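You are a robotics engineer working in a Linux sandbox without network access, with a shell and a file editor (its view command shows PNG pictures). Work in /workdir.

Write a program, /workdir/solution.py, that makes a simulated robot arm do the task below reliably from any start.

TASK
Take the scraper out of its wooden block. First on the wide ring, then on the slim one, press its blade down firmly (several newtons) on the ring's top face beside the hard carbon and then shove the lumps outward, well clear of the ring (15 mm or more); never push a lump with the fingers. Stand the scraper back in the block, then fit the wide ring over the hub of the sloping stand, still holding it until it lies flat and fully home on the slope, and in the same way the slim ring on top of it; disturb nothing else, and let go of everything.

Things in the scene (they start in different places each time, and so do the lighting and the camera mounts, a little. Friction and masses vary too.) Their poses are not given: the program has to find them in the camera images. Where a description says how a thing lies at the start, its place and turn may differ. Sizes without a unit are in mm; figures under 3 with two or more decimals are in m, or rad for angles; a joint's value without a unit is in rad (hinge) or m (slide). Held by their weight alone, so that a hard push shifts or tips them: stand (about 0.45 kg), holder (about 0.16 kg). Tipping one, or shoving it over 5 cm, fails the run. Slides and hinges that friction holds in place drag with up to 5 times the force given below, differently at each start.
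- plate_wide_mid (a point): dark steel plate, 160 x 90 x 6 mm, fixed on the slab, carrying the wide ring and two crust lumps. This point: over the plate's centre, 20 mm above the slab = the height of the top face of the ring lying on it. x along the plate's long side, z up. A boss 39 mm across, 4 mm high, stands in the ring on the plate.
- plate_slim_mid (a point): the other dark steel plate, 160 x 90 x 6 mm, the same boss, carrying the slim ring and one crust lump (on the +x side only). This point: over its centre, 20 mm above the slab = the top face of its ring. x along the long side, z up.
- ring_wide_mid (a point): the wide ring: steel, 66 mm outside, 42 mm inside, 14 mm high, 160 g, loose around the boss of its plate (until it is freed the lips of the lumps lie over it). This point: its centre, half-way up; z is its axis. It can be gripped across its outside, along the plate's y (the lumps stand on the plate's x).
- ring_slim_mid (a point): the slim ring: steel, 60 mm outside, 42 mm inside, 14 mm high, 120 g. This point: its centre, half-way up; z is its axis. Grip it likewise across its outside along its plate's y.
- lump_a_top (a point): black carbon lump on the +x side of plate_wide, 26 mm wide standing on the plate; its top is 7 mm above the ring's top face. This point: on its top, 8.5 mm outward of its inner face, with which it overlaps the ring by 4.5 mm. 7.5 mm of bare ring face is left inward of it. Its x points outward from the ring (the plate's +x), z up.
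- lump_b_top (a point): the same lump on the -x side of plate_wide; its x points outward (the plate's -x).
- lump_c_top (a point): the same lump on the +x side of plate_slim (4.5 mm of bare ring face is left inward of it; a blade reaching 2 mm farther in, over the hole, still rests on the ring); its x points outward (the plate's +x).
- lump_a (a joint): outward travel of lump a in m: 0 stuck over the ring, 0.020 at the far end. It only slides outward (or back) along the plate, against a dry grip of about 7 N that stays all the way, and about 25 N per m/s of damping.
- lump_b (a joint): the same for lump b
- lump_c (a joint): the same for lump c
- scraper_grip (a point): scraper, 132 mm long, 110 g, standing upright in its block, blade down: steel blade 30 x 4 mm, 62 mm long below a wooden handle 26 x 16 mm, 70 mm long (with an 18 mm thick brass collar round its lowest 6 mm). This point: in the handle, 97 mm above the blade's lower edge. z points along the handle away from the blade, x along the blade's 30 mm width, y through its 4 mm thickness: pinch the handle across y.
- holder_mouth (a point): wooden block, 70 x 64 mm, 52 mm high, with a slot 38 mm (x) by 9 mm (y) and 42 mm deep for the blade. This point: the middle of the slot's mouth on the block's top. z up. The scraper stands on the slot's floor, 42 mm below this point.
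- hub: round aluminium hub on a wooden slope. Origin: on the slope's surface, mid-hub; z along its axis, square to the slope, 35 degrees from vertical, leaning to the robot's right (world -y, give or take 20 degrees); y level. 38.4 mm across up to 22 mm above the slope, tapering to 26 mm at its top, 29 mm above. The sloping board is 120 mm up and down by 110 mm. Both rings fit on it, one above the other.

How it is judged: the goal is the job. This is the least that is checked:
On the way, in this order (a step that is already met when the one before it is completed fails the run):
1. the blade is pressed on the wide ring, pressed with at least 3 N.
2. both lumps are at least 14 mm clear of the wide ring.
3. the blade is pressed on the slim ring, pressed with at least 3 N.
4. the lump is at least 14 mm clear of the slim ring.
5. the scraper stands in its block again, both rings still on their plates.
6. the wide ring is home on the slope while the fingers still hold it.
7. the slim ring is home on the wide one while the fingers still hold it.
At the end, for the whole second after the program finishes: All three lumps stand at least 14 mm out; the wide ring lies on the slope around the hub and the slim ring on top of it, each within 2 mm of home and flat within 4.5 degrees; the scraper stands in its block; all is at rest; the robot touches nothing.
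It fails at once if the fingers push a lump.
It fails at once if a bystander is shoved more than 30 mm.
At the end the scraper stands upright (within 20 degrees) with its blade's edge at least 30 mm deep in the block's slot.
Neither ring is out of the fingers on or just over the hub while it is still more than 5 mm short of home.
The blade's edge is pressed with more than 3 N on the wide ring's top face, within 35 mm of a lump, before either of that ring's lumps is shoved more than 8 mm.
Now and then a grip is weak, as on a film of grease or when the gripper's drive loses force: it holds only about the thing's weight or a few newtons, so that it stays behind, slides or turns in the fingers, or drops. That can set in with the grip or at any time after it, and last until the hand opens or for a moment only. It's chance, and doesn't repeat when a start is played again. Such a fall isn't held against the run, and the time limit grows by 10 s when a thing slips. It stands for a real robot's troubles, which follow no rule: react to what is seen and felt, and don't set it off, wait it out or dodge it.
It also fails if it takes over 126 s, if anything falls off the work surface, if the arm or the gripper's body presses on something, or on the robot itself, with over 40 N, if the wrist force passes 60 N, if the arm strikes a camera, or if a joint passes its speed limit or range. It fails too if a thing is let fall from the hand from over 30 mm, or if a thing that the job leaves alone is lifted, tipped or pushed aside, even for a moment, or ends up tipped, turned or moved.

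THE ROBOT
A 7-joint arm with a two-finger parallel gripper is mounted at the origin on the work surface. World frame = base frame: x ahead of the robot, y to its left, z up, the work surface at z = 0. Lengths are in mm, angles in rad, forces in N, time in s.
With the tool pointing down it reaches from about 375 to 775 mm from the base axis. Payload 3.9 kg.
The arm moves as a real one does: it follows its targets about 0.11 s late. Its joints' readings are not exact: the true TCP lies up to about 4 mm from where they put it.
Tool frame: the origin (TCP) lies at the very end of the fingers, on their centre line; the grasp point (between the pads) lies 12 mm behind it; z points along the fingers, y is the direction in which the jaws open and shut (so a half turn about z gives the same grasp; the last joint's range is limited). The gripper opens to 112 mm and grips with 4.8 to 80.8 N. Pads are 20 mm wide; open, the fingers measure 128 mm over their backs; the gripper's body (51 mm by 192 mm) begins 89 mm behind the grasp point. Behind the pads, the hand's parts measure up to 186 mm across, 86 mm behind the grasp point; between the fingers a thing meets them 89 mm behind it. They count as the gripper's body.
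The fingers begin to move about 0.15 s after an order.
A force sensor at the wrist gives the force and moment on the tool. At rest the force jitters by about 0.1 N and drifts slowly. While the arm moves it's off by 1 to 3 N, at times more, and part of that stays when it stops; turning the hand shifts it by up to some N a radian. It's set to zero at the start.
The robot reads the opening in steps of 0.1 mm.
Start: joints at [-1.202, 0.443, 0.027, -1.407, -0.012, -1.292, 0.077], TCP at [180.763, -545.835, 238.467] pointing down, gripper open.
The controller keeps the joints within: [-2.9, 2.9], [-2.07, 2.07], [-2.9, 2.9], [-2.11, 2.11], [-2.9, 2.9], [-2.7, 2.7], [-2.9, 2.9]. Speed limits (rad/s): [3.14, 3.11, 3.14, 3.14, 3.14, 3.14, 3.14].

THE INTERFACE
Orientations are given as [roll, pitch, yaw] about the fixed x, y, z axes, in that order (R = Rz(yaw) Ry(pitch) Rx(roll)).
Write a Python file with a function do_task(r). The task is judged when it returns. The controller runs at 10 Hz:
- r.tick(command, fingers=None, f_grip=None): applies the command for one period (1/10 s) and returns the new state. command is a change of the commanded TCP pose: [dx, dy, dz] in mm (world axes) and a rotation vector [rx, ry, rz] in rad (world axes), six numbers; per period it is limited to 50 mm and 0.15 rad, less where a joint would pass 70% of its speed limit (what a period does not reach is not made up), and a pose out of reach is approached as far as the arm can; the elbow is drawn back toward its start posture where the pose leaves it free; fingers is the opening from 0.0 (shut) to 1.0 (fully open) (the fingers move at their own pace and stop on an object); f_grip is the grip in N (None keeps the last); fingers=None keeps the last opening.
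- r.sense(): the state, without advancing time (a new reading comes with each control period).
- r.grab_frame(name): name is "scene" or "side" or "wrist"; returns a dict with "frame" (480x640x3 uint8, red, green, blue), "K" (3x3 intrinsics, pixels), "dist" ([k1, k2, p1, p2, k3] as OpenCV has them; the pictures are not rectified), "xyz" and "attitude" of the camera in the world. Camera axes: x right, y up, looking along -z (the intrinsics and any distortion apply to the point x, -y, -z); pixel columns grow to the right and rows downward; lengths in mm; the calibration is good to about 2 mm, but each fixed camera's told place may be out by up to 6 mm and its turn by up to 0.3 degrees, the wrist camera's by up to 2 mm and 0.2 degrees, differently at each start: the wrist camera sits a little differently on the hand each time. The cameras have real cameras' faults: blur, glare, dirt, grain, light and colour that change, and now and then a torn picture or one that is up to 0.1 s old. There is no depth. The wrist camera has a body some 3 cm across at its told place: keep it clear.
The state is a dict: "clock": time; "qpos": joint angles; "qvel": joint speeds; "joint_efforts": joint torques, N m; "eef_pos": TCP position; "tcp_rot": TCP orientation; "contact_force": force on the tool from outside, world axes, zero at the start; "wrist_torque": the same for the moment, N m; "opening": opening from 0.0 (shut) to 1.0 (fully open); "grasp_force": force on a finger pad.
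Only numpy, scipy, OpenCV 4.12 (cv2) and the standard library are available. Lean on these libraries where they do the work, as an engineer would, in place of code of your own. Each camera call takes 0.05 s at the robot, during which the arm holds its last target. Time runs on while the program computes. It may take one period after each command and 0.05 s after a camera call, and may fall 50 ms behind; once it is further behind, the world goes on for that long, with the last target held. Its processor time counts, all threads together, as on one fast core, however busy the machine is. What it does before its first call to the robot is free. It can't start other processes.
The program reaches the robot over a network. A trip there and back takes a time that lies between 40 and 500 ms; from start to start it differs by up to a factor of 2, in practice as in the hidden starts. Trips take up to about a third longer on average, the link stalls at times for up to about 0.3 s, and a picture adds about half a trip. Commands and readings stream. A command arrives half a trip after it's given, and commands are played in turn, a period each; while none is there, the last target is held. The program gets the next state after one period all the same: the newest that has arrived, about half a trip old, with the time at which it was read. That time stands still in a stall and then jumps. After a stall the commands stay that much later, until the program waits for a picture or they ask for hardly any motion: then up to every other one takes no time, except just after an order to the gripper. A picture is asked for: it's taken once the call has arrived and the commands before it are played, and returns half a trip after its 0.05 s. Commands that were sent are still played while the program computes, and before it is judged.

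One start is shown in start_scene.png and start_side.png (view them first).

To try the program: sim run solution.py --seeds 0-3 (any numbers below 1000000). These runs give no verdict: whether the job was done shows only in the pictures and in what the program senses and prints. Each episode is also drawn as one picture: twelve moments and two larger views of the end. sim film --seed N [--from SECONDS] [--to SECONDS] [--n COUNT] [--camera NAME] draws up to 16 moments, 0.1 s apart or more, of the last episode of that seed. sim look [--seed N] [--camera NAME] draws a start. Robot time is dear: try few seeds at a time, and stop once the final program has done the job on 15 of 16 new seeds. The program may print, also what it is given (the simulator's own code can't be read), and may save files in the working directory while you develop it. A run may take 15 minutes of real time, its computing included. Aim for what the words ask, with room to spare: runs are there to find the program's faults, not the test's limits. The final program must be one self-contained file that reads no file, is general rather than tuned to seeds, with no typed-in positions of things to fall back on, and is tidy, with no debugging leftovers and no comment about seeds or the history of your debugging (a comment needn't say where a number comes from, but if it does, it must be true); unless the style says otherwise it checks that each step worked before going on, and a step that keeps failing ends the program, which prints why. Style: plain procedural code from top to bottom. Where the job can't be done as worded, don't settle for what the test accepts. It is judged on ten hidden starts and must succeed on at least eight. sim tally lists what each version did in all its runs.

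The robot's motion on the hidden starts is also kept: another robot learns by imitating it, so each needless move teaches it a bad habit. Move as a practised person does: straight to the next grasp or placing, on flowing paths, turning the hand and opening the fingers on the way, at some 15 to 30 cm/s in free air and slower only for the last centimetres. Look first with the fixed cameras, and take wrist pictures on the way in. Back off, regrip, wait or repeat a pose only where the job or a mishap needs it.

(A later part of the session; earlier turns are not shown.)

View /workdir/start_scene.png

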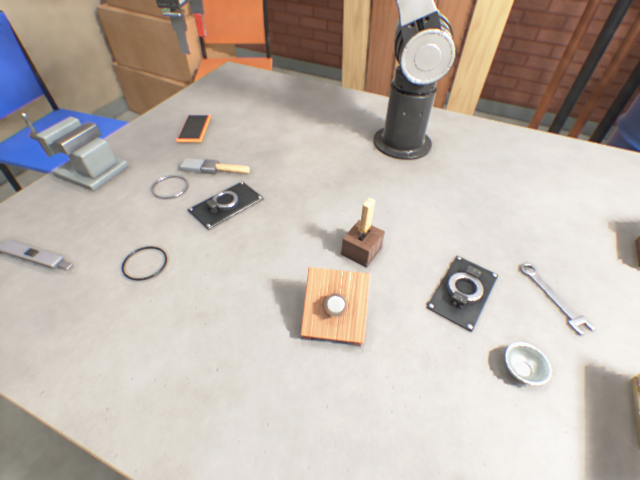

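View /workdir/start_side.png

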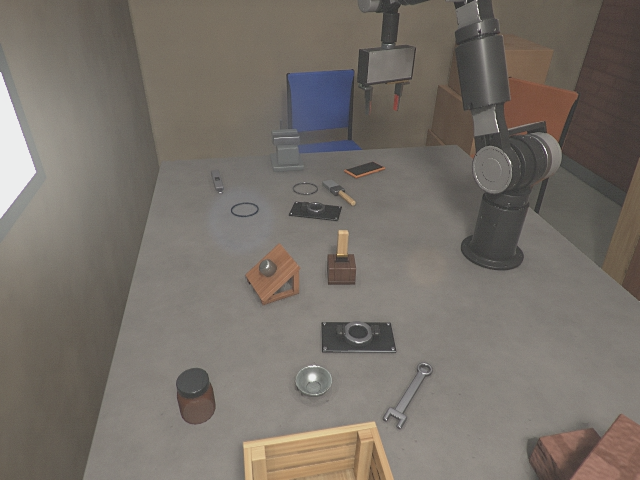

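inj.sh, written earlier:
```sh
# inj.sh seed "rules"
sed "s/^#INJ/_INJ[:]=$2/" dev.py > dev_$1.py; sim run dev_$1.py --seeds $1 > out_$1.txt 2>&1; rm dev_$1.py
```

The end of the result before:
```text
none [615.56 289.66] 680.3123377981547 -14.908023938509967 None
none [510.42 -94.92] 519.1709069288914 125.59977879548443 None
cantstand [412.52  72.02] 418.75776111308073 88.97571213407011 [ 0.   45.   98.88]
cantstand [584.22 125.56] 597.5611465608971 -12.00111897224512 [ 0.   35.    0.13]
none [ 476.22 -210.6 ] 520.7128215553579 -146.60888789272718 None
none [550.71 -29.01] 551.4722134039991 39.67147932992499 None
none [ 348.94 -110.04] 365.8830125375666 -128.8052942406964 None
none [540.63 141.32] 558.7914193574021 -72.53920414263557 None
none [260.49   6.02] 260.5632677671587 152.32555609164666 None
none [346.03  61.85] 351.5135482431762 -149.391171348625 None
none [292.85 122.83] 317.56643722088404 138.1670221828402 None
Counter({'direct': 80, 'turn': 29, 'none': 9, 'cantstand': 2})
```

```bash
cd /workdir; sim run dev.py --seeds 6-11 > out.txt; grep -v -e 'travel margin [0-9]' -e drawn -e printed -e '^    screws 1' out.txt
```

```text
seed 6: ran (61.68 s, 0.67 s of it while the program computed)
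  peaks (forces smoothed over 0.04 s; joint_speed as a share of its limit): {'wrist_N': 23.8, 'joint_speed': 0.45}
    first 0.56 0.71 0.53
    mount 1.00 [1.  1.  0.9]
    look 0.43 [-4.6 -1.1  0. ] -1.0 t=5.0
    collar at take -0.5
    gap 15.7 force 80 [ 0.3  0.1 -0.8]
    collar 0.5
    look 0.90 [-5.2 -2.6  0.9] 0.5 t=9.9
    radius wide 32.75
    touch -1.6 [-1.4 -0.8  8.2]
    shove gone 21.7 drag 13.2 push 17.7
    touch 0.4 [-1.1  0.6  8.2]
    shove gone 20.6 drag 14.1 push 18.8
    collar 1.75
    look 0.82 [-4.4 -3.3  1.2] -0.1 t=25.2
    radius slim 29.5
    side [0.74 0.63]
    touch -0.8 [-2.2  0.9 12.9]
    shove gone 21.6 drag 13.5 push 17.1
    collar 0.75
    look 0.43 [-1.4  0.5  0. ] 1.3 t=33.5
    collar 1.5
    look 0.41 [-1.6  0.6  0. ] 1.5 t=34.0
    floor True 40.4 [-0.2  0.   2.2]
    best hand cost 0.1 room 33 [  0. -10.   9.]
    look 1.00 [ 0.7 -0.9 -1.6] -0.1 t=40.0
    ring 0.88 [-0.4 -0.1  6. ]
    gap 65.6 force 45 [-0.  -0.  -0.5]
    ring grasp [-0.4  0.   0.8]
    look 0.57 [-4.2  0.9  1.2] -1.2 t=44.1
    wide ring, at 46 s: something is in the way
    look 0.66 [ 2.5 -1.4 -0.1] -0.7 t=47.8
    wide ring, at 49 s: something is in the way
    look 0.66 [ 2.7 -1.1 -0.2] -0.2 t=51.3
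    wide ring, at 53 s: something is in the way
    look 0.64 [ 2.8 -1.1  0.1] -0.5 t=54.9
    wide ring, at 57 s: something is in the way
    look 0.63 [ 2.7 -0.9  0. ] -0.1 t=58.5
    wide ring, at 60 s: something is in the way
    stopped: the wide ring cannot be brought home
    saved runs/r23801044592.pkl clock 60.2
seed 7: ran (63.28 s, 0.68 s of it while the program computed)
  peaks (forces smoothed over 0.04 s; joint_speed as a share of its limit): {'wrist_N': 26.55, 'joint_speed': 0.47}
    first 0.46 0.70 0.56
    mount 1.00 [ 1.1  2.2 -0.2]
    look 0.50 [-1.9 -4.3  0. ] -1.1 t=5.2
    collar at take 0.0
    gap 15.7 force 80 [ 0.3  0.  -1. ]
    collar -0.5
    look 0.83 [-4.6 -1.7  1.3] 0.2 t=9.7
    radius wide 33.0
    touch -2.3 [-1.9  0.9 12. ]
    shove gone 21.8 drag 13.2 push 17.0
    touch 0.5 [0.6 1.1 7.2]
    shove gone 20.5 drag 13.4 push 17.5
    collar 1.5
    look 0.87 [-6.2 -2.9  0.9] -0.3 t=25.4
    radius slim 30.0
    side [0.76 0.65]
    touch -0.3 [-1.4  0.2  9.4]
    shove gone 22.0 drag 13.5 push 17.0
    collar 1.25
    look 0.61 [-0.4 -0.2  0. ] -0.1 t=33.7
    floor True 40.3 [-0.5  0.3 10.1]
    best hand cost 0.8 room 43 [ 0. -5. 13.]
    look 0.93 [ 1.7 -0.2 -1.5] 0.0 t=39.8
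    ring 0.91 [-0.1 -0.1  6. ]
    gap 65.2 force 45 [ 0.  -0.1 -1.7]
    ring grasp [0.1 0.  0.7]
    look 0.58 [-1.4 -0.2  2.3] -1.2 t=44.3
    seat True 0.1 [ 3.7 -0.5  8.1] 12
    best hand cost 0.5 room 41 [ 0. -5.  9.]
       off [ 2.3 -1.2  4.4] [-0.1 -0.5  0. ]
    look 0.99 [ 1.8 -0.3 -1.4] 0.1 t=51.2
    ring 0.80 [-0.1  0.1  6. ]
    gap 58.9 force 45 [-0.1  0.4  6.3]
    ring grasp [1.2 0.  0.6]
    look 0.59 [-2.6 -1.1  0.1] -1.2 t=55.8
    seat True 0.1 [ 4.1 -0.8  9.5] 12
    saved runs/r23803908778.pkl clock 61.7
seed 8: ran (66.75 s, 0.83 s of it while the program computed)
  peaks (forces smoothed over 0.04 s; joint_speed as a share of its limit): {'wrist_N': 23.96, 'joint_speed': 0.45}
    first 0.40 0.68 0.55
    mount 0.94 [ 1.3  2.3 -0.4]
    look 0.72 [-6.5  2.4  0. ] 0.2 t=4.7
    collar at take 0.5
    gap 15.7 force 80 [ 0.2 -0.2 -1.4]
    collar 0.25
    look 0.92 [-4.4  7.9  1.1] -0.2 t=9.4
    radius wide 33.5
    touch -1.8 [-2.2 -1.  10. ]
    shove gone 22.4 drag 13.5 push 17.9
    touch 0.6 [-0.9  0.2  9.7]
    shove gone 19.9 drag 13.2 push 17.5
    collar 1.25
    look 0.93 [-8.4  0.9  0.9] -0.5 t=24.9
    radius slim 30.25
    side [0.84 0.67]
    touch -0.7 [-1.3  2.6 14.1]
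    shove gone 22.2 drag 12.8 push 16.6
    collar 0.5
    look 0.93 [-0.1 -0.1  0. ] -0.3 t=33.3
    floor True 40.4 [-1.   1.1  2.8]
    wide ring, at 36 s: the hand cannot get at the ring
    block now 0.56 was 0.56 [0. 0. 0.]
    ring places [(np.float64(0.21), [635.0, -78.0, 53.0]), (np.float64(0.85), [423.0, 196.0, 7.0]), (np.float64(0.38), [594.0, 424.0, 0.0]), (np.float64(0.25), [441.0, -74.0, 0.0]), (np.float64(0.28), [729.0, -317.0, 0.0]), (np.float64(0.2), [375.0, 172.0, 7.0])]
    best hand cost 2.8 room 15 [   0.  -12. -105.]
    look 0.99 [-0.4  0.2  0. ] -2.7 t=42.3
    gap 65.6 force 45 [-2.4  0.5 10.1]
    ring grasp [-0.6  0.  -0.6]
    look 0.72 [-1.6  8.2  2.6] 0.8 t=48.9
    seat True 1.0 [ 5.4  2.3 12.3] 12
    best hand cost 1.5 room 39 [  0. -12. -44.]
    look 0.80 [ 1.5 -0.2 -0.1] -0.1 t=55.7
    ring 0.94 [ 0.3 -0.2  6. ]
    gap 58.6 force 45 [ 0.1 -0.2  0.1]
    ring grasp [-0.5  0.   0.6]
    look 0.69 [-1.9  0.   0.2] 0.2 t=60.4
    seat True 2.3 [3.6 1.7 8.3] 12
    saved runs/r23806750475.pkl clock 65.2
seed 9: ran (64.08 s, 0.64 s of it while the program computed)
  peaks (forces smoothed over 0.04 s; joint_speed as a share of its limit): {'wrist_N': 27.5, 'joint_speed': 0.49}
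    first 0.45 0.61 0.59
    mount 1.00 [ 0.8  0.9 -0.4]
    look 0.65 [-8.5 -6.7  0. ] 1.6 t=5.3
    collar at take -0.5
    gap 15.7 force 80 [ 0.  -0.2 -1.2]
    collar 1.0
    look 0.88 [ -6.2 -13.3   0.8] -0.9 t=10.3
    radius wide 33.25
    touch -1.3 [-0.8  0.2  9.5]
    shove gone 21.2 drag 12.8 push 16.7
    touch 0.3 [-0.4  0.8  8.9]
    shove gone 21.1 drag 13.4 push 17.6
    collar 1.5
    look 0.91 [-5.7 -8.5  0.8] -0.3 t=25.7
    radius slim 30.25
    side [0.8  0.65]
    touch -0.4 [-1.2 -0.5  7.4]
    shove gone 21.1 drag 13.5 push 17.2
    collar 0.75
    look 0.91 [0.  0.4 0. ] 0.0 t=33.6
    floor True 40.8 [-1.1  0.4  7.8]
    best hand cost 0.9 room 27 [  0. -25.  10.]
    look 0.81 [ 1.4 -0.2 -0.1] -0.0 t=39.8
    ring 0.88 [-0.2 -0.3  6. ]
    gap 63.9 force 45 [ 0.  -0.4 -0.4]
    ring grasp [0.  0.  0.5]
    look 0.75 [-2.2 -6.6  2.2] 0.3 t=44.6
    seat True 2.8 [ 4.4 -0.1 10. ] 12
    best hand cost 1.8 room 14 [  0. -25. -38.]
    look 0.87 [ 0.6 -2.6  0.8] 0.0 t=51.2
    ring 0.73 [-0.1  0.6  6. ]
    gap 58.0 force 45 [-0.2  0.4  0.8]
    ring grasp [-0.4  0.   0.2]
       off [ 0.2 -0.8  3.5] [-0.  -0.3 -0. ]
    look 0.71 [-1.2 -0.5 -0.1] -0.0 t=56.0
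    seat True -3.1 [ 3.8 -0.6  8.4] 13
    saved runs/r23813274027.pkl clock 62.6
seed 10: ran (67.06 s, 0.62 s of it while the program computed)
  peaks (forces smoothed over 0.04 s; joint_speed as a share of its limit): {'wrist_N': 24.57, 'joint_speed': 0.5}
    first 0.46 0.56 0.58
    mount 0.96 [ 1.9  2.9 -1.4]
    look 0.51 [-7.1 -7.3  0. ] 1.5 t=6.3
    collar at take 1.5
    gap 15.7 force 80 [ 0.1 -0.1 -0.9]
    collar 1.25
    look 0.93 [-5.3 -5.3  1. ] -0.5 t=11.6
    radius wide 33.0
    touch -1.4 [-2.2 -0.4 10.7]
    shove gone 21.6 drag 13.4 push 16.9
    touch 0.4 [-0.9 -0.5  9.1]
    shove gone 20.6 drag 12.1 push 16.1
    collar 1.5
    screws 0.95 [-0.4 -0.5 -1.1]
    look 0.85 [-6.1 -6.   0.6] -0.1 t=26.8
    radius slim 29.75
    side [0.78 0.7 ]
    touch -0.2 [-1.3  1.1  9. ]
    shove gone 21.6 drag 12.7 push 17.1
       off [1.5 2.6 3.3] [ 0.2 -0.4  0.1]
    collar 0.0
    look 0.67 [-0.2  0.7  0. ] 0.3 t=35.5
    floor True 41.2 [-1.3  0.7  8.4]
    best hand cost 5.2 room 15 [  0. -25. 154.]
    look 0.95 [0.5 0.4 2.4] 0.2 t=42.7
    ring 0.62 [ 0.  -0.2  6. ]
    gap 63.5 force 45 [-1.1 -0.2  3.9]
    ring grasp [0.1 0.  0.4]
    look 0.85 [-2.7 -3.3  1. ] -0.1 t=48.9
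    seat True 4.7 [ 4.5  0.1 10. ] 12
    best hand cost 0.4 room 36 [  0. -25.   5.]
       off [ 1.9 -1.6  4.8] [-0.2 -0.4  0.2]
    look 0.91 [ 0.8  0.1 -0.7] -0.3 t=55.0
    ring 0.84 [-0.1 -0.5  6. ]
    gap 58.2 force 45 [-0.1 -0.  -0.3]
    ring grasp [-0.3  0.   0.5]
    look 0.90 [-0.9 -0.8  0.5] 0.2 t=59.9
    seat True 2.6 [ 4.6 -0.5  9.5] 12
    saved runs/r23881883744.pkl clock 65.4
seed 11: ran (66.88 s, 0.85 s of it while the program computed)
  peaks (forces smoothed over 0.04 s; joint_speed as a share of its limit): {'wrist_N': 30.13, 'joint_speed': 0.45}
    first 0.34 0.72 0.49
    mount 1.00 [ 2.3  0.9 -1.1]
    look 0.44 [-6.9  1.1  0. ] -0.2 t=4.8
    collar at take 1.25
    gap 15.7 force 80 [ 0.   0.3 -1.4]
    collar -0.5
    look 0.65 [-4.5 -0.5  1.2] -0.6 t=9.6
    radius wide 33.25
    touch -1.9 [-1.8 -0.2  8.4]
    shove gone 20.8 drag 12.0 push 15.7
    touch 0.4 [ 0.3 -0.9  7.4]
    shove gone 21.2 drag 11.8 push 16.7
    collar 0.5
    look 0.86 [-5.8 -4.4  1.4] -2.9 t=24.5
    radius slim 30.25
    side [0.85 0.69]
    touch -0.5 [-1.2  2.5 13.6]
    shove gone 20.9 drag 13.2 push 17.2
    collar 0.5
    look 0.77 [-1.  -0.3  0. ] -0.2 t=32.3
    floor True 40.0 [-0.4  0.3  6.4]
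    best hand cost 0.5 room 43 [  0.  -5. -11.]
    look 0.84 [ 0.1 -1.3 -0.7] -0.1 t=38.2
    ring 0.88 [ 0.1 -0.2  6. ]
    gap 65.3 force 45 [0.  0.  1.1]
    ring grasp [0.2 0.  0.5]
    look 0.71 [-3.2  6.6 -0.3] 0.5 t=42.3
    seat True 5.1 [ 4.6  2.6 11. ] 12
    best hand cost 2.2 room 41 [  0.  -5. -65.]
    look 0.71 [ 0.  -1.4 -0.3] -0.1 t=48.1
    ring 0.89 [ 1.4 -0.1  6. ]
    gap 58.9 force 45 [-0.   0.7  2.3]
    ring grasp [-0.4  0.   0.4]
    slim ring, at 51 s: it slipped out of the fingers
    block now 0.52 was 0.52 [ 1.5 -0.2  0. ]
    ring places [(np.float64(0.21), [600.0, -82.0, 64.0]), (np.float64(0.68), [381.0, -281.0, 7.0]), (np.float64(0.45), [639.0, -338.0, 0.0]), (np.float64(0.27), [570.0, 409.0, 0.0]), (np.float64(0.3), [564.0, -107.0, 0.0]), (np.float64(0.28), [357.0, -461.0, 0.0]), (np.float64(0.28), [339.0, -428.0, 0.0])]
    best hand cost 1.1 room 17 [  0.  -5. -30.]
    look 0.90 [ 0.8 -1.1  0. ] -12.9 t=54.8
    gap 57.8 force 45 [3.1 2.2 1.8]
    ring grasp [0.4 0.  0.2]
    look 0.75 [-0.7 -0.  -0. ] -0.3 t=61.4
    seat True 6.0 [3.2 1.4 5.2] 12
    saved runs/r23900979088.pkl clock 65.3
6 run
```

```bash
cd /workdir && cat vis.py
```

```bash
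cd /workdir && cat task.py
```

```bash
cd /workdir && cat wrap.py rep.py t7.py t9.py show.py pics.py last.py dbg.py inj.sh; ls; sim tally
```

```text
import itertools

import cv2
import numpy as np
from scipy.ndimage import maximum_filter
from scipy.optimize import least_squares
from scipy.spatial.transform import Rotation

cv2.setNumThreads(1)

# ---------------------------------------------------------------- sizes (mm, rad)

PLATE_TOP, RING_HEIGHT, RING_TOP, BORE = 6.0, 14.0, 20.0, 21.0
RING_RADIUS = {"wide": 33.0, "slim": 30.0}
LIP = 4.5                    # a stuck lump overlaps its ring by this much
LUMP_TRAVEL = 20.0
BLOCK_TOP, SLOT_FLOOR = 52.0, 10.0
SLOPE = np.radians(35)
HUB_Z, HUB_HEIGHT = 53.0, 29.0
UP = np.array([0.0, 0.0, 1.0])
SEATING_GRIP = 12.0          # N; light enough to let a ring turn flat between the pads


class Mishap(Exception):
    """A step went wrong in a way that can be put right."""


class Failure(Exception):
    """The job cannot be finished."""


# ---------------------------------------------------------------- poses

def turn(axis, angle):
    return cv2.Rodrigues(np.eye(3)["xyz".index(axis)] * angle)[0]


def from_rpy(angles):
    return Rotation.from_euler("xyz", angles).as_matrix()


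def pose(position=(0, 0, 0), rotation=np.eye(3)):
    T = np.eye(4)
    T[:3, :3], T[:3, 3] = rotation, position
    return T


def flat_pose(x, y, z, yaw):
    return pose((x, y, z), turn("z", yaw))


def place(T, points):
    return np.asarray(points, float) @ T[:3, :3].T + T[:3, 3]


def yaw_of(T):
    return np.arctan2(T[1, 0], T[0, 0])


def wrap(angle):
    return (angle + np.pi) % (2 * np.pi) - np.pi


def nudged(T, step):
    """T shifted by step[:3] and turned by step[3:], both in its own axes."""
    return T @ pose(step[:3], cv2.Rodrigues(np.asarray(step[3:], float))[0])


# ---------------------------------------------------------------- edge models
# A model has one row for each sample of an edge: point (3), tangent (3), the outward
# normals of the two faces that meet there (3 + 3), and what is known of the top face, which
# lies on the tangent's left, against its surroundings (1).

UNKNOWN, BRIGHTER, WOODEN = 0, 1, 2


def line(a, b, count, face1=UP, face2=UP, contrast=UNKNOWN):
    a, b = np.array(a, float), np.array(b, float)
    points = a + np.outer((np.arange(count) + 0.5) / count, b - a)
    rest = np.r_[(b - a) / np.linalg.norm(b - a), face1, face2, contrast]
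    return np.c_[points, np.tile(rest, (count, 1))]


def circle(radius, z, count, centre=(0, 0), contrast=UNKNOWN, hole=False):
    angle = (np.arange(count) + 0.5) * 2 * np.pi / count
    out = np.c_[np.cos(angle), np.sin(angle), np.zeros(count)]
    tangent = np.cross(UP, out) * (-1 if hole else 1)
    return np.c_[radius * out + (*centre, z), tangent, np.tile(np.r_[UP, UP, contrast], (count, 1))]


def box(size_x, size_y, bottom, top, spacing, parts=("top", "sides", "bottom")):
    corners = np.array([(1, -1), (1, 1), (-1, 1), (-1, -1)]) * (size_x / 2, size_y / 2)
    faces = np.array([(1, 0, 0), (0, 1, 0), (-1, 0, 0), (0, -1, 0)])
    rows = []
    for i in range(4):
        a, b = corners[i], corners[(i + 1) % 4]
        count = max(2, round(np.linalg.norm(b - a) / spacing))
        if "top" in parts:
            rows.append(line((*a, top), (*b, top), count, UP, faces[i]))
        if "bottom" in parts:
            rows.append(line((*a, bottom), (*b, bottom), count, faces[i], faces[i]))
        if "sides" in parts:
            rows.append(line((*a, bottom), (*a, top), round((top - bottom) / spacing), faces[i], faces[i - 1]))
    return np.vstack(rows)


def moved(T, model):
    rows = model.copy()
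    rows[:, :12] = (model[:, :12].reshape(-1, 3) @ T[:3, :3].T).reshape(-1, 12)
    rows[:, :3] += T[:3, 3]
    return rows


def ring_model(kind, z=RING_HEIGHT, count=48):
    return np.vstack([circle(RING_RADIUS[kind], z, count), circle(BORE, z, count * 2 // 3, hole=True)])


def with_contrast(model, contrast):
    return np.c_[model[:, :12], np.full(len(model), contrast)]


HALF_TURN = flat_pose(0, 0, 0, np.pi)
SCREWS = np.vstack([circle(4.2, 7.0, 12, (x, y), contrast=BRIGHTER) for x in (-73, 73) for y in (-38, 38)])
PLATE = box(160, 90, 0, PLATE_TOP, 8, ("top",))
PLATE_AND_SCREWS = np.vstack([PLATE, SCREWS])
BLOCK = box(70, 64, 0, BLOCK_TOP, 6)
HANDLE = box(26, 16, 68, 132, 5, ("top", "sides"))
HOLDER = np.vstack([BLOCK, moved(pose((0, 0, SLOT_FLOOR)), HANDLE)])
SCRAPER = np.vstack([box(30, 4, 0, 62, 4, ("sides", "bottom")), box(31, 18, 62, 68, 2, ("bottom",)), HANDLE])
LYING = pose((-100, 0, 11), turn("y", np.pi / 2) @ turn("z", np.pi / 2))    # on its flat, about the handle's middle
HUB = pose((0, 0, HUB_Z), turn("y", SLOPE))      # in the stand's frame, whose x points downhill
# Blur makes the board's lower edge, with the shadow behind it, appear about 1.3 mm farther out.
BOARD = with_contrast(moved(HUB @ pose((0.65, 0, 0)), box(121.3, 110, 0, 0, 4, ("top",))), WOODEN)
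STAND = np.vstack([BOARD, moved(HUB, circle(13, HUB_HEIGHT, 16))])


# ---------------------------------------------------------------- pictures

def make_view(shot):
    """A picture with its camera pose (OpenCV axes) and what the searches read from it."""
    rgb = cv2.GaussianBlur(shot["frame"].astype(np.float32), (0, 0), 0.9)
    rgb *= 128 / np.median(rgb[120:370:4, ::4].reshape(-1, 3), axis=0).astype(np.float32)
    red, green, blue = cv2.split(rgb)
    grey = (red + green + blue) / 3
    rotation = from_rpy(shot["attitude"]) @ np.diag([1.0, -1.0, -1.0])
    return {"T": pose(shot["xyz"], rotation), "K": shot["K"], "dist": shot["dist"], "rgb": rgb,
            "light": np.log(grey + 30), "warmth": (red - blue) / (grey + 30),
            "yellow": (np.minimum(red, green) - blue) / (grey + 30), "free": np.ones(grey.shape, np.uint8)}


def project(view, points):
    local = (points - view["T"][:3, 3]) @ view["T"][:3, :3]
    xy = local[..., :2] / np.maximum(local[..., 2:], 1.0)
    r2 = np.minimum(xy[..., :1] ** 2 + xy[..., 1:] ** 2, 2.0)
    k1, k2 = view["dist"][:2]
    return xy * (1 + r2 * (k1 + k2 * r2)) * np.diag(view["K"])[:2] + view["K"][:2, 2]


def sample(image, pixels):
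    flat = pixels.reshape(-1, pixels.shape[-2], 2).astype(np.float32)
    values = cv2.remap(image, flat, None, cv2.INTER_LINEAR, borderMode=cv2.BORDER_CONSTANT)
    return values.reshape(pixels.shape[:-1] + image.shape[2:])


def edge_field(channels, blur, floor=0.012):
    """Edge direction as (cos, sin) of twice the gradient's angle; its length saturates at 1."""
    xx = yy = xy = 0
    for channel in channels:
        gx, gy = (cv2.Sobel(channel, cv2.CV_32F, i, 1 - i, scale=1 / 8) for i in (1, 0))
        xx, yy, xy = xx + gx * gx, yy + gy * gy, xy + gx * gy
    total = xx + yy + (2 * floor) ** 2
    return cv2.GaussianBlur(cv2.merge([(xx - yy) / total, 2 * xy / total]), (0, 0), blur)


def visible_edges(view, rows):
    """The rows that the camera can see, with their pixels and their normals in the picture."""
    sight = view["T"][:3, 3] - rows[:, :3]
    sight /= np.linalg.norm(sight, axis=1)[:, None]
    facing = np.maximum((sight * rows[:, 6:9]).sum(1), (sight * rows[:, 9:12]).sum(1)) > 0.1
    pixels = project(view, rows[:, :3])
    along = project(view, rows[:, :3] + rows[:, 3:6]) - pixels
    normals = np.c_[along[:, 1], -along[:, 0]] / (np.linalg.norm(along, axis=1)[:, None] + 1e-9)
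    keep = facing & (sample(view["free"], pixels) > 0)
    return keep, pixels[keep], normals[keep]


def search(views, model, guesses, reach, step, blur=1.2):
    """Best match of the model among the guessed poses, each shifted along its x and y."""
    shifts = np.mgrid[-reach:reach + 0.1:step, -reach:reach + 0.1:step].reshape(2, -1).T
    for view in views:
        if ("field", blur) not in view:
            view["field", blur] = edge_field([view["light"], view["warmth"]], blur) * view["free"][..., None]
    best = (-np.inf, None)
    for T in guesses:
        rows, offsets, score = moved(T, model), shifts @ T[:3, :2].T, 0
        for view in views:
            keep, pixels, normals = visible_edges(view, rows)
            if keep.sum() < 8:
                continue
            slopes = [project(view, rows[keep, :3] + T[:3, i]) - pixels for i in (0, 1)]
            shifted = pixels + (shifts @ np.reshape(slopes, (2, -1))).reshape(len(shifts), -1, 2)
            double = np.c_[normals[:, 0] ** 2 - normals[:, 1] ** 2, 2 * normals[:, 0] * normals[:, 1]]
            score = score + sample(view["field", blur], shifted).reshape(len(shifts), -1) @ double.ravel() / max(keep.sum(), len(rows) / 2)
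        if np.max(score) / len(views) > best[0]:
            best = (np.max(score) / len(views), pose(offsets[np.argmax(score)]) @ T)
    return best


def find_edges(view, rows, reach):
    """For each visible row the strongest edge within reach pixels along its normal."""
    keep, pixels, normals = visible_edges(view, rows)
    if not keep.any():
        return keep, pixels, normals, np.zeros(0)
    steps = np.arange(-reach - 1, reach + 1.01, 0.5)
    along = np.c_[-normals[:, 1], normals[:, 0]]
    grid = pixels[:, None] + steps[:, None] * normals[:, None]
    rgb = sum(sample(view["rgb"], grid + side * along[:, None]) for side in (-1.2, 0, 1.2)) / 3
    level = rgb.mean((1, 2))[:, None] + 30
    rise = rgb[:, 2:] - rgb[:, :-2]
    lighter, warmer = rise.mean(2), rise[..., 0] - rise[..., 2]
    strength = np.choose(rows[keep, 12:].astype(int), [np.hypot(lighter, warmer), lighter, warmer]) / level
    inner = strength[:, 1:-1]
    peaks = (inner >= strength[:, :-2]) & (inner > strength[:, 2:])
    at = np.argmax(inner * peaks * (1 - 0.5 * (steps[2:-2] / reach) ** 2), axis=1)
    index = np.arange(len(at))
    before, top, after = (strength[index, at + i] for i in range(3))
    offset = steps[2:-2][at] + 0.25 * np.clip((after - before) / (2 * top - before - after + 1e-9), -1, 1)
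    weight = np.clip((top - 0.008) / 0.04, 0, 1) * peaks[index, at]
    return keep, pixels + offset[:, None] * normals, normals, weight


def fit(views, model, T, slack, reaches=(4, 2.5, 2)):
    """Pull the model onto the pictures' edges. slack: how far each of the six coordinates
    (in the model's axes) may be out, 0 to hold it. Returns the share of edges met, and the pose."""
    slack = np.array(slack, float)
    loose = slack > 0
    step = np.zeros(6)

    def misfit(x, found):
        step[loose] = x * slack[loose]
        points = place(nudged(T, step), model[:, :3])
        return [((project(view, points[keep]) - pixels) * normals).sum(1) * weight
                for view, (keep, pixels, normals, weight) in zip(views, found)]

    x = np.zeros(loose.sum())
    for reach in reaches:
        rows = moved(nudged(T, step), model)
        found = [find_edges(view, rows, reach) for view in views]
        x = least_squares(lambda x: np.concatenate(misfit(x, found) + [x]), x, loss="soft_l1", f_scale=0.5,
                          max_nfev=6, ftol=1e-3).x
        errors = np.concatenate(misfit(x, found))
    weights = np.concatenate([weight for *_, weight in found])
    met = (weights * (np.abs(errors) < 1.2 * weights)).sum() / max(len(weights), 12)
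    return met, nudged(T, step)


# ---------------------------------------------------------------- first look, with the fixed cameras

CELL = 3.0
TABLE = np.stack(np.meshgrid(np.arange(150, 900, CELL), np.arange(-620, 620, CELL), indexing="ij"), -1)
IN_REACH = np.abs(np.linalg.norm(TABLE, axis=2) - 565) < 250


def from_above(view, name, z):
    """The view's channel as a map of the level plane at height z."""
    return sample(view[name], project(view, np.dstack([TABLE, np.full(TABLE.shape[:2], z)])))


def best_spots(score, count, apart):
    peaks = np.argwhere((score == maximum_filter(score, round(apart / CELL))) & IN_REACH)
    return peaks[np.argsort(-score[tuple(peaks.T)])[:count]]


def match_outline(field, model, yaw):
    """Score of a flat model at every cell of a map's edge field."""
    rows = moved(flat_pose(0, 0, 0, yaw), model)
    half = int(np.abs(rows[:, :2]).max() / CELL) + 2
    kernel = np.zeros((2 * half + 1, 2 * half + 1, 2), np.float32)
    cells = np.round(rows[:, :2] / CELL).astype(int) + half
    np.add.at(kernel, tuple(cells.T), np.c_[rows[:, 3] ** 2 - rows[:, 4] ** 2, -2 * rows[:, 3] * rows[:, 4]])
    return sum(cv2.filter2D(field[..., i], -1, kernel[..., i]) for i in (0, 1)) / len(rows)


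def each_camera(views, model, T, turns=(-6, -3, 0, 3, 6)):
    """Refine T in each fixed camera alone, as they disagree by several mm: mean score, poses."""
    guesses = [T @ flat_pose(0, 0, 0, angle) for angle in np.radians(turns)]
    scores, poses = zip(*(search([view], model, guesses, 10, 2) for view in views))
    return np.mean(scores), poses


def mean_pose(poses):
    return pose(np.mean([T[:3, 3] for T in poses], 0), Rotation.from_matrix([T[:3, :3] for T in poses]).mean().as_matrix())


def loaded_plate(kind):
    """A plate with its ring and the edges of the lumps that overlap the ring."""
    ring = ring_model(kind, RING_TOP)
    face = RING_RADIUS[kind] - LIP
    rows = []
    for side in (1, -1) if kind == "wide" else (1,):
        ring = ring[(side * ring[:, 0] < face) | (np.abs(ring[:, 1]) > 13)]
        rows.append(moved(pose((side * (face + 9.5), 0, 0)), box(19, 26, PLATE_TOP, 27, 4, ("top",))))
    return np.vstack([ring] + rows)


def find_plates(views):
    """The two plates by name. Edges alone favour the slim ring, so the two are compared."""
    outline = box(160, 90, 0, 0, CELL, ("top",))
    yaws = np.radians(np.arange(-90, 90, 7.5))
    field = sum(edge_field([from_above(view, "light", PLATE_TOP / 2)], 1.2) for view in views)
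    scores = np.array([match_outline(field, outline, yaw) for yaw in yaws])
    found = []
    for i, j in best_spots(scores.max(0), 4, 150):
        score, poses = each_camera(views, PLATE, flat_pose(*TABLE[i, j], 0, yaws[scores[:, i, j].argmax()]))
        poses = [fit([view], PLATE, T, (3, 3, 0, 0, 0, 0.03), (2, 2))[1] for view, T in zip(views, poses)]
        wide, slim = np.mean([[search([view], loaded_plate(kind), [T, T @ HALF_TURN], 3, 1, 0.5)[0]
                               for kind in RING_RADIUS] for view, T in zip(views, poses)], axis=0)
        screws = max(search([view], SCREWS, [T], 3, 1, 0.5)[0] for view, T in zip(views, poses))
        found.append((score * max(wide, slim) + 0.2 * screws, slim - wide, mean_pose(poses)))
    best = sorted(found, key=lambda item: -item[0])[:2]
    wide, slim = sorted(best, key=lambda item: item[1])
    return best[1][0], {"wide": wide[2], "slim": slim[2]}


def find_wooden(views, model, heights, size, yaws, allowed=True):
    """Try the model at the places where the cameras see wood at the given heights."""
    wood = 0
    for z in heights:
        seen = [np.clip(from_above(view, "warmth", z), 0, 0.3) for view in views]
        wood = wood + np.sqrt((seen[0] + 0.02) * (seen[1] + 0.02))
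    wood = cv2.GaussianBlur(wood, (0, 0), size / CELL) * allowed
    found = []
    for i, j in best_spots(wood, 4, 120):
        _, T = search(views, model, [flat_pose(*TABLE[i, j], 0, yaw) for yaw in yaws], 8 + size, 4, 1.8)
        score, poses = each_camera(views, model, T)
        found.append((score * np.sqrt(wood[i, j]), score, mean_pose(poses)))
    return max(found, key=lambda item: item[0])[1:]


def pad_edges():
    """The open pads' outline against the background, in the tool frame."""
    sides = (-56.9, 56.9)        # blur and the pads' ribs widen the gap in the picture
    rows = [line((-10, y, -40), (-10, y, -2), 14, -UP, -UP) for y in sides]
    rows += [line((-9, y, 0), (8, y, 0), 12, -UP, -UP) for y in sides]
    rows += [line((10.5, y * 1.05, 0), (10.5, y * 1.11, 0), 4, -UP, -UP) for y in sides]
    return np.vstack(rows)
```

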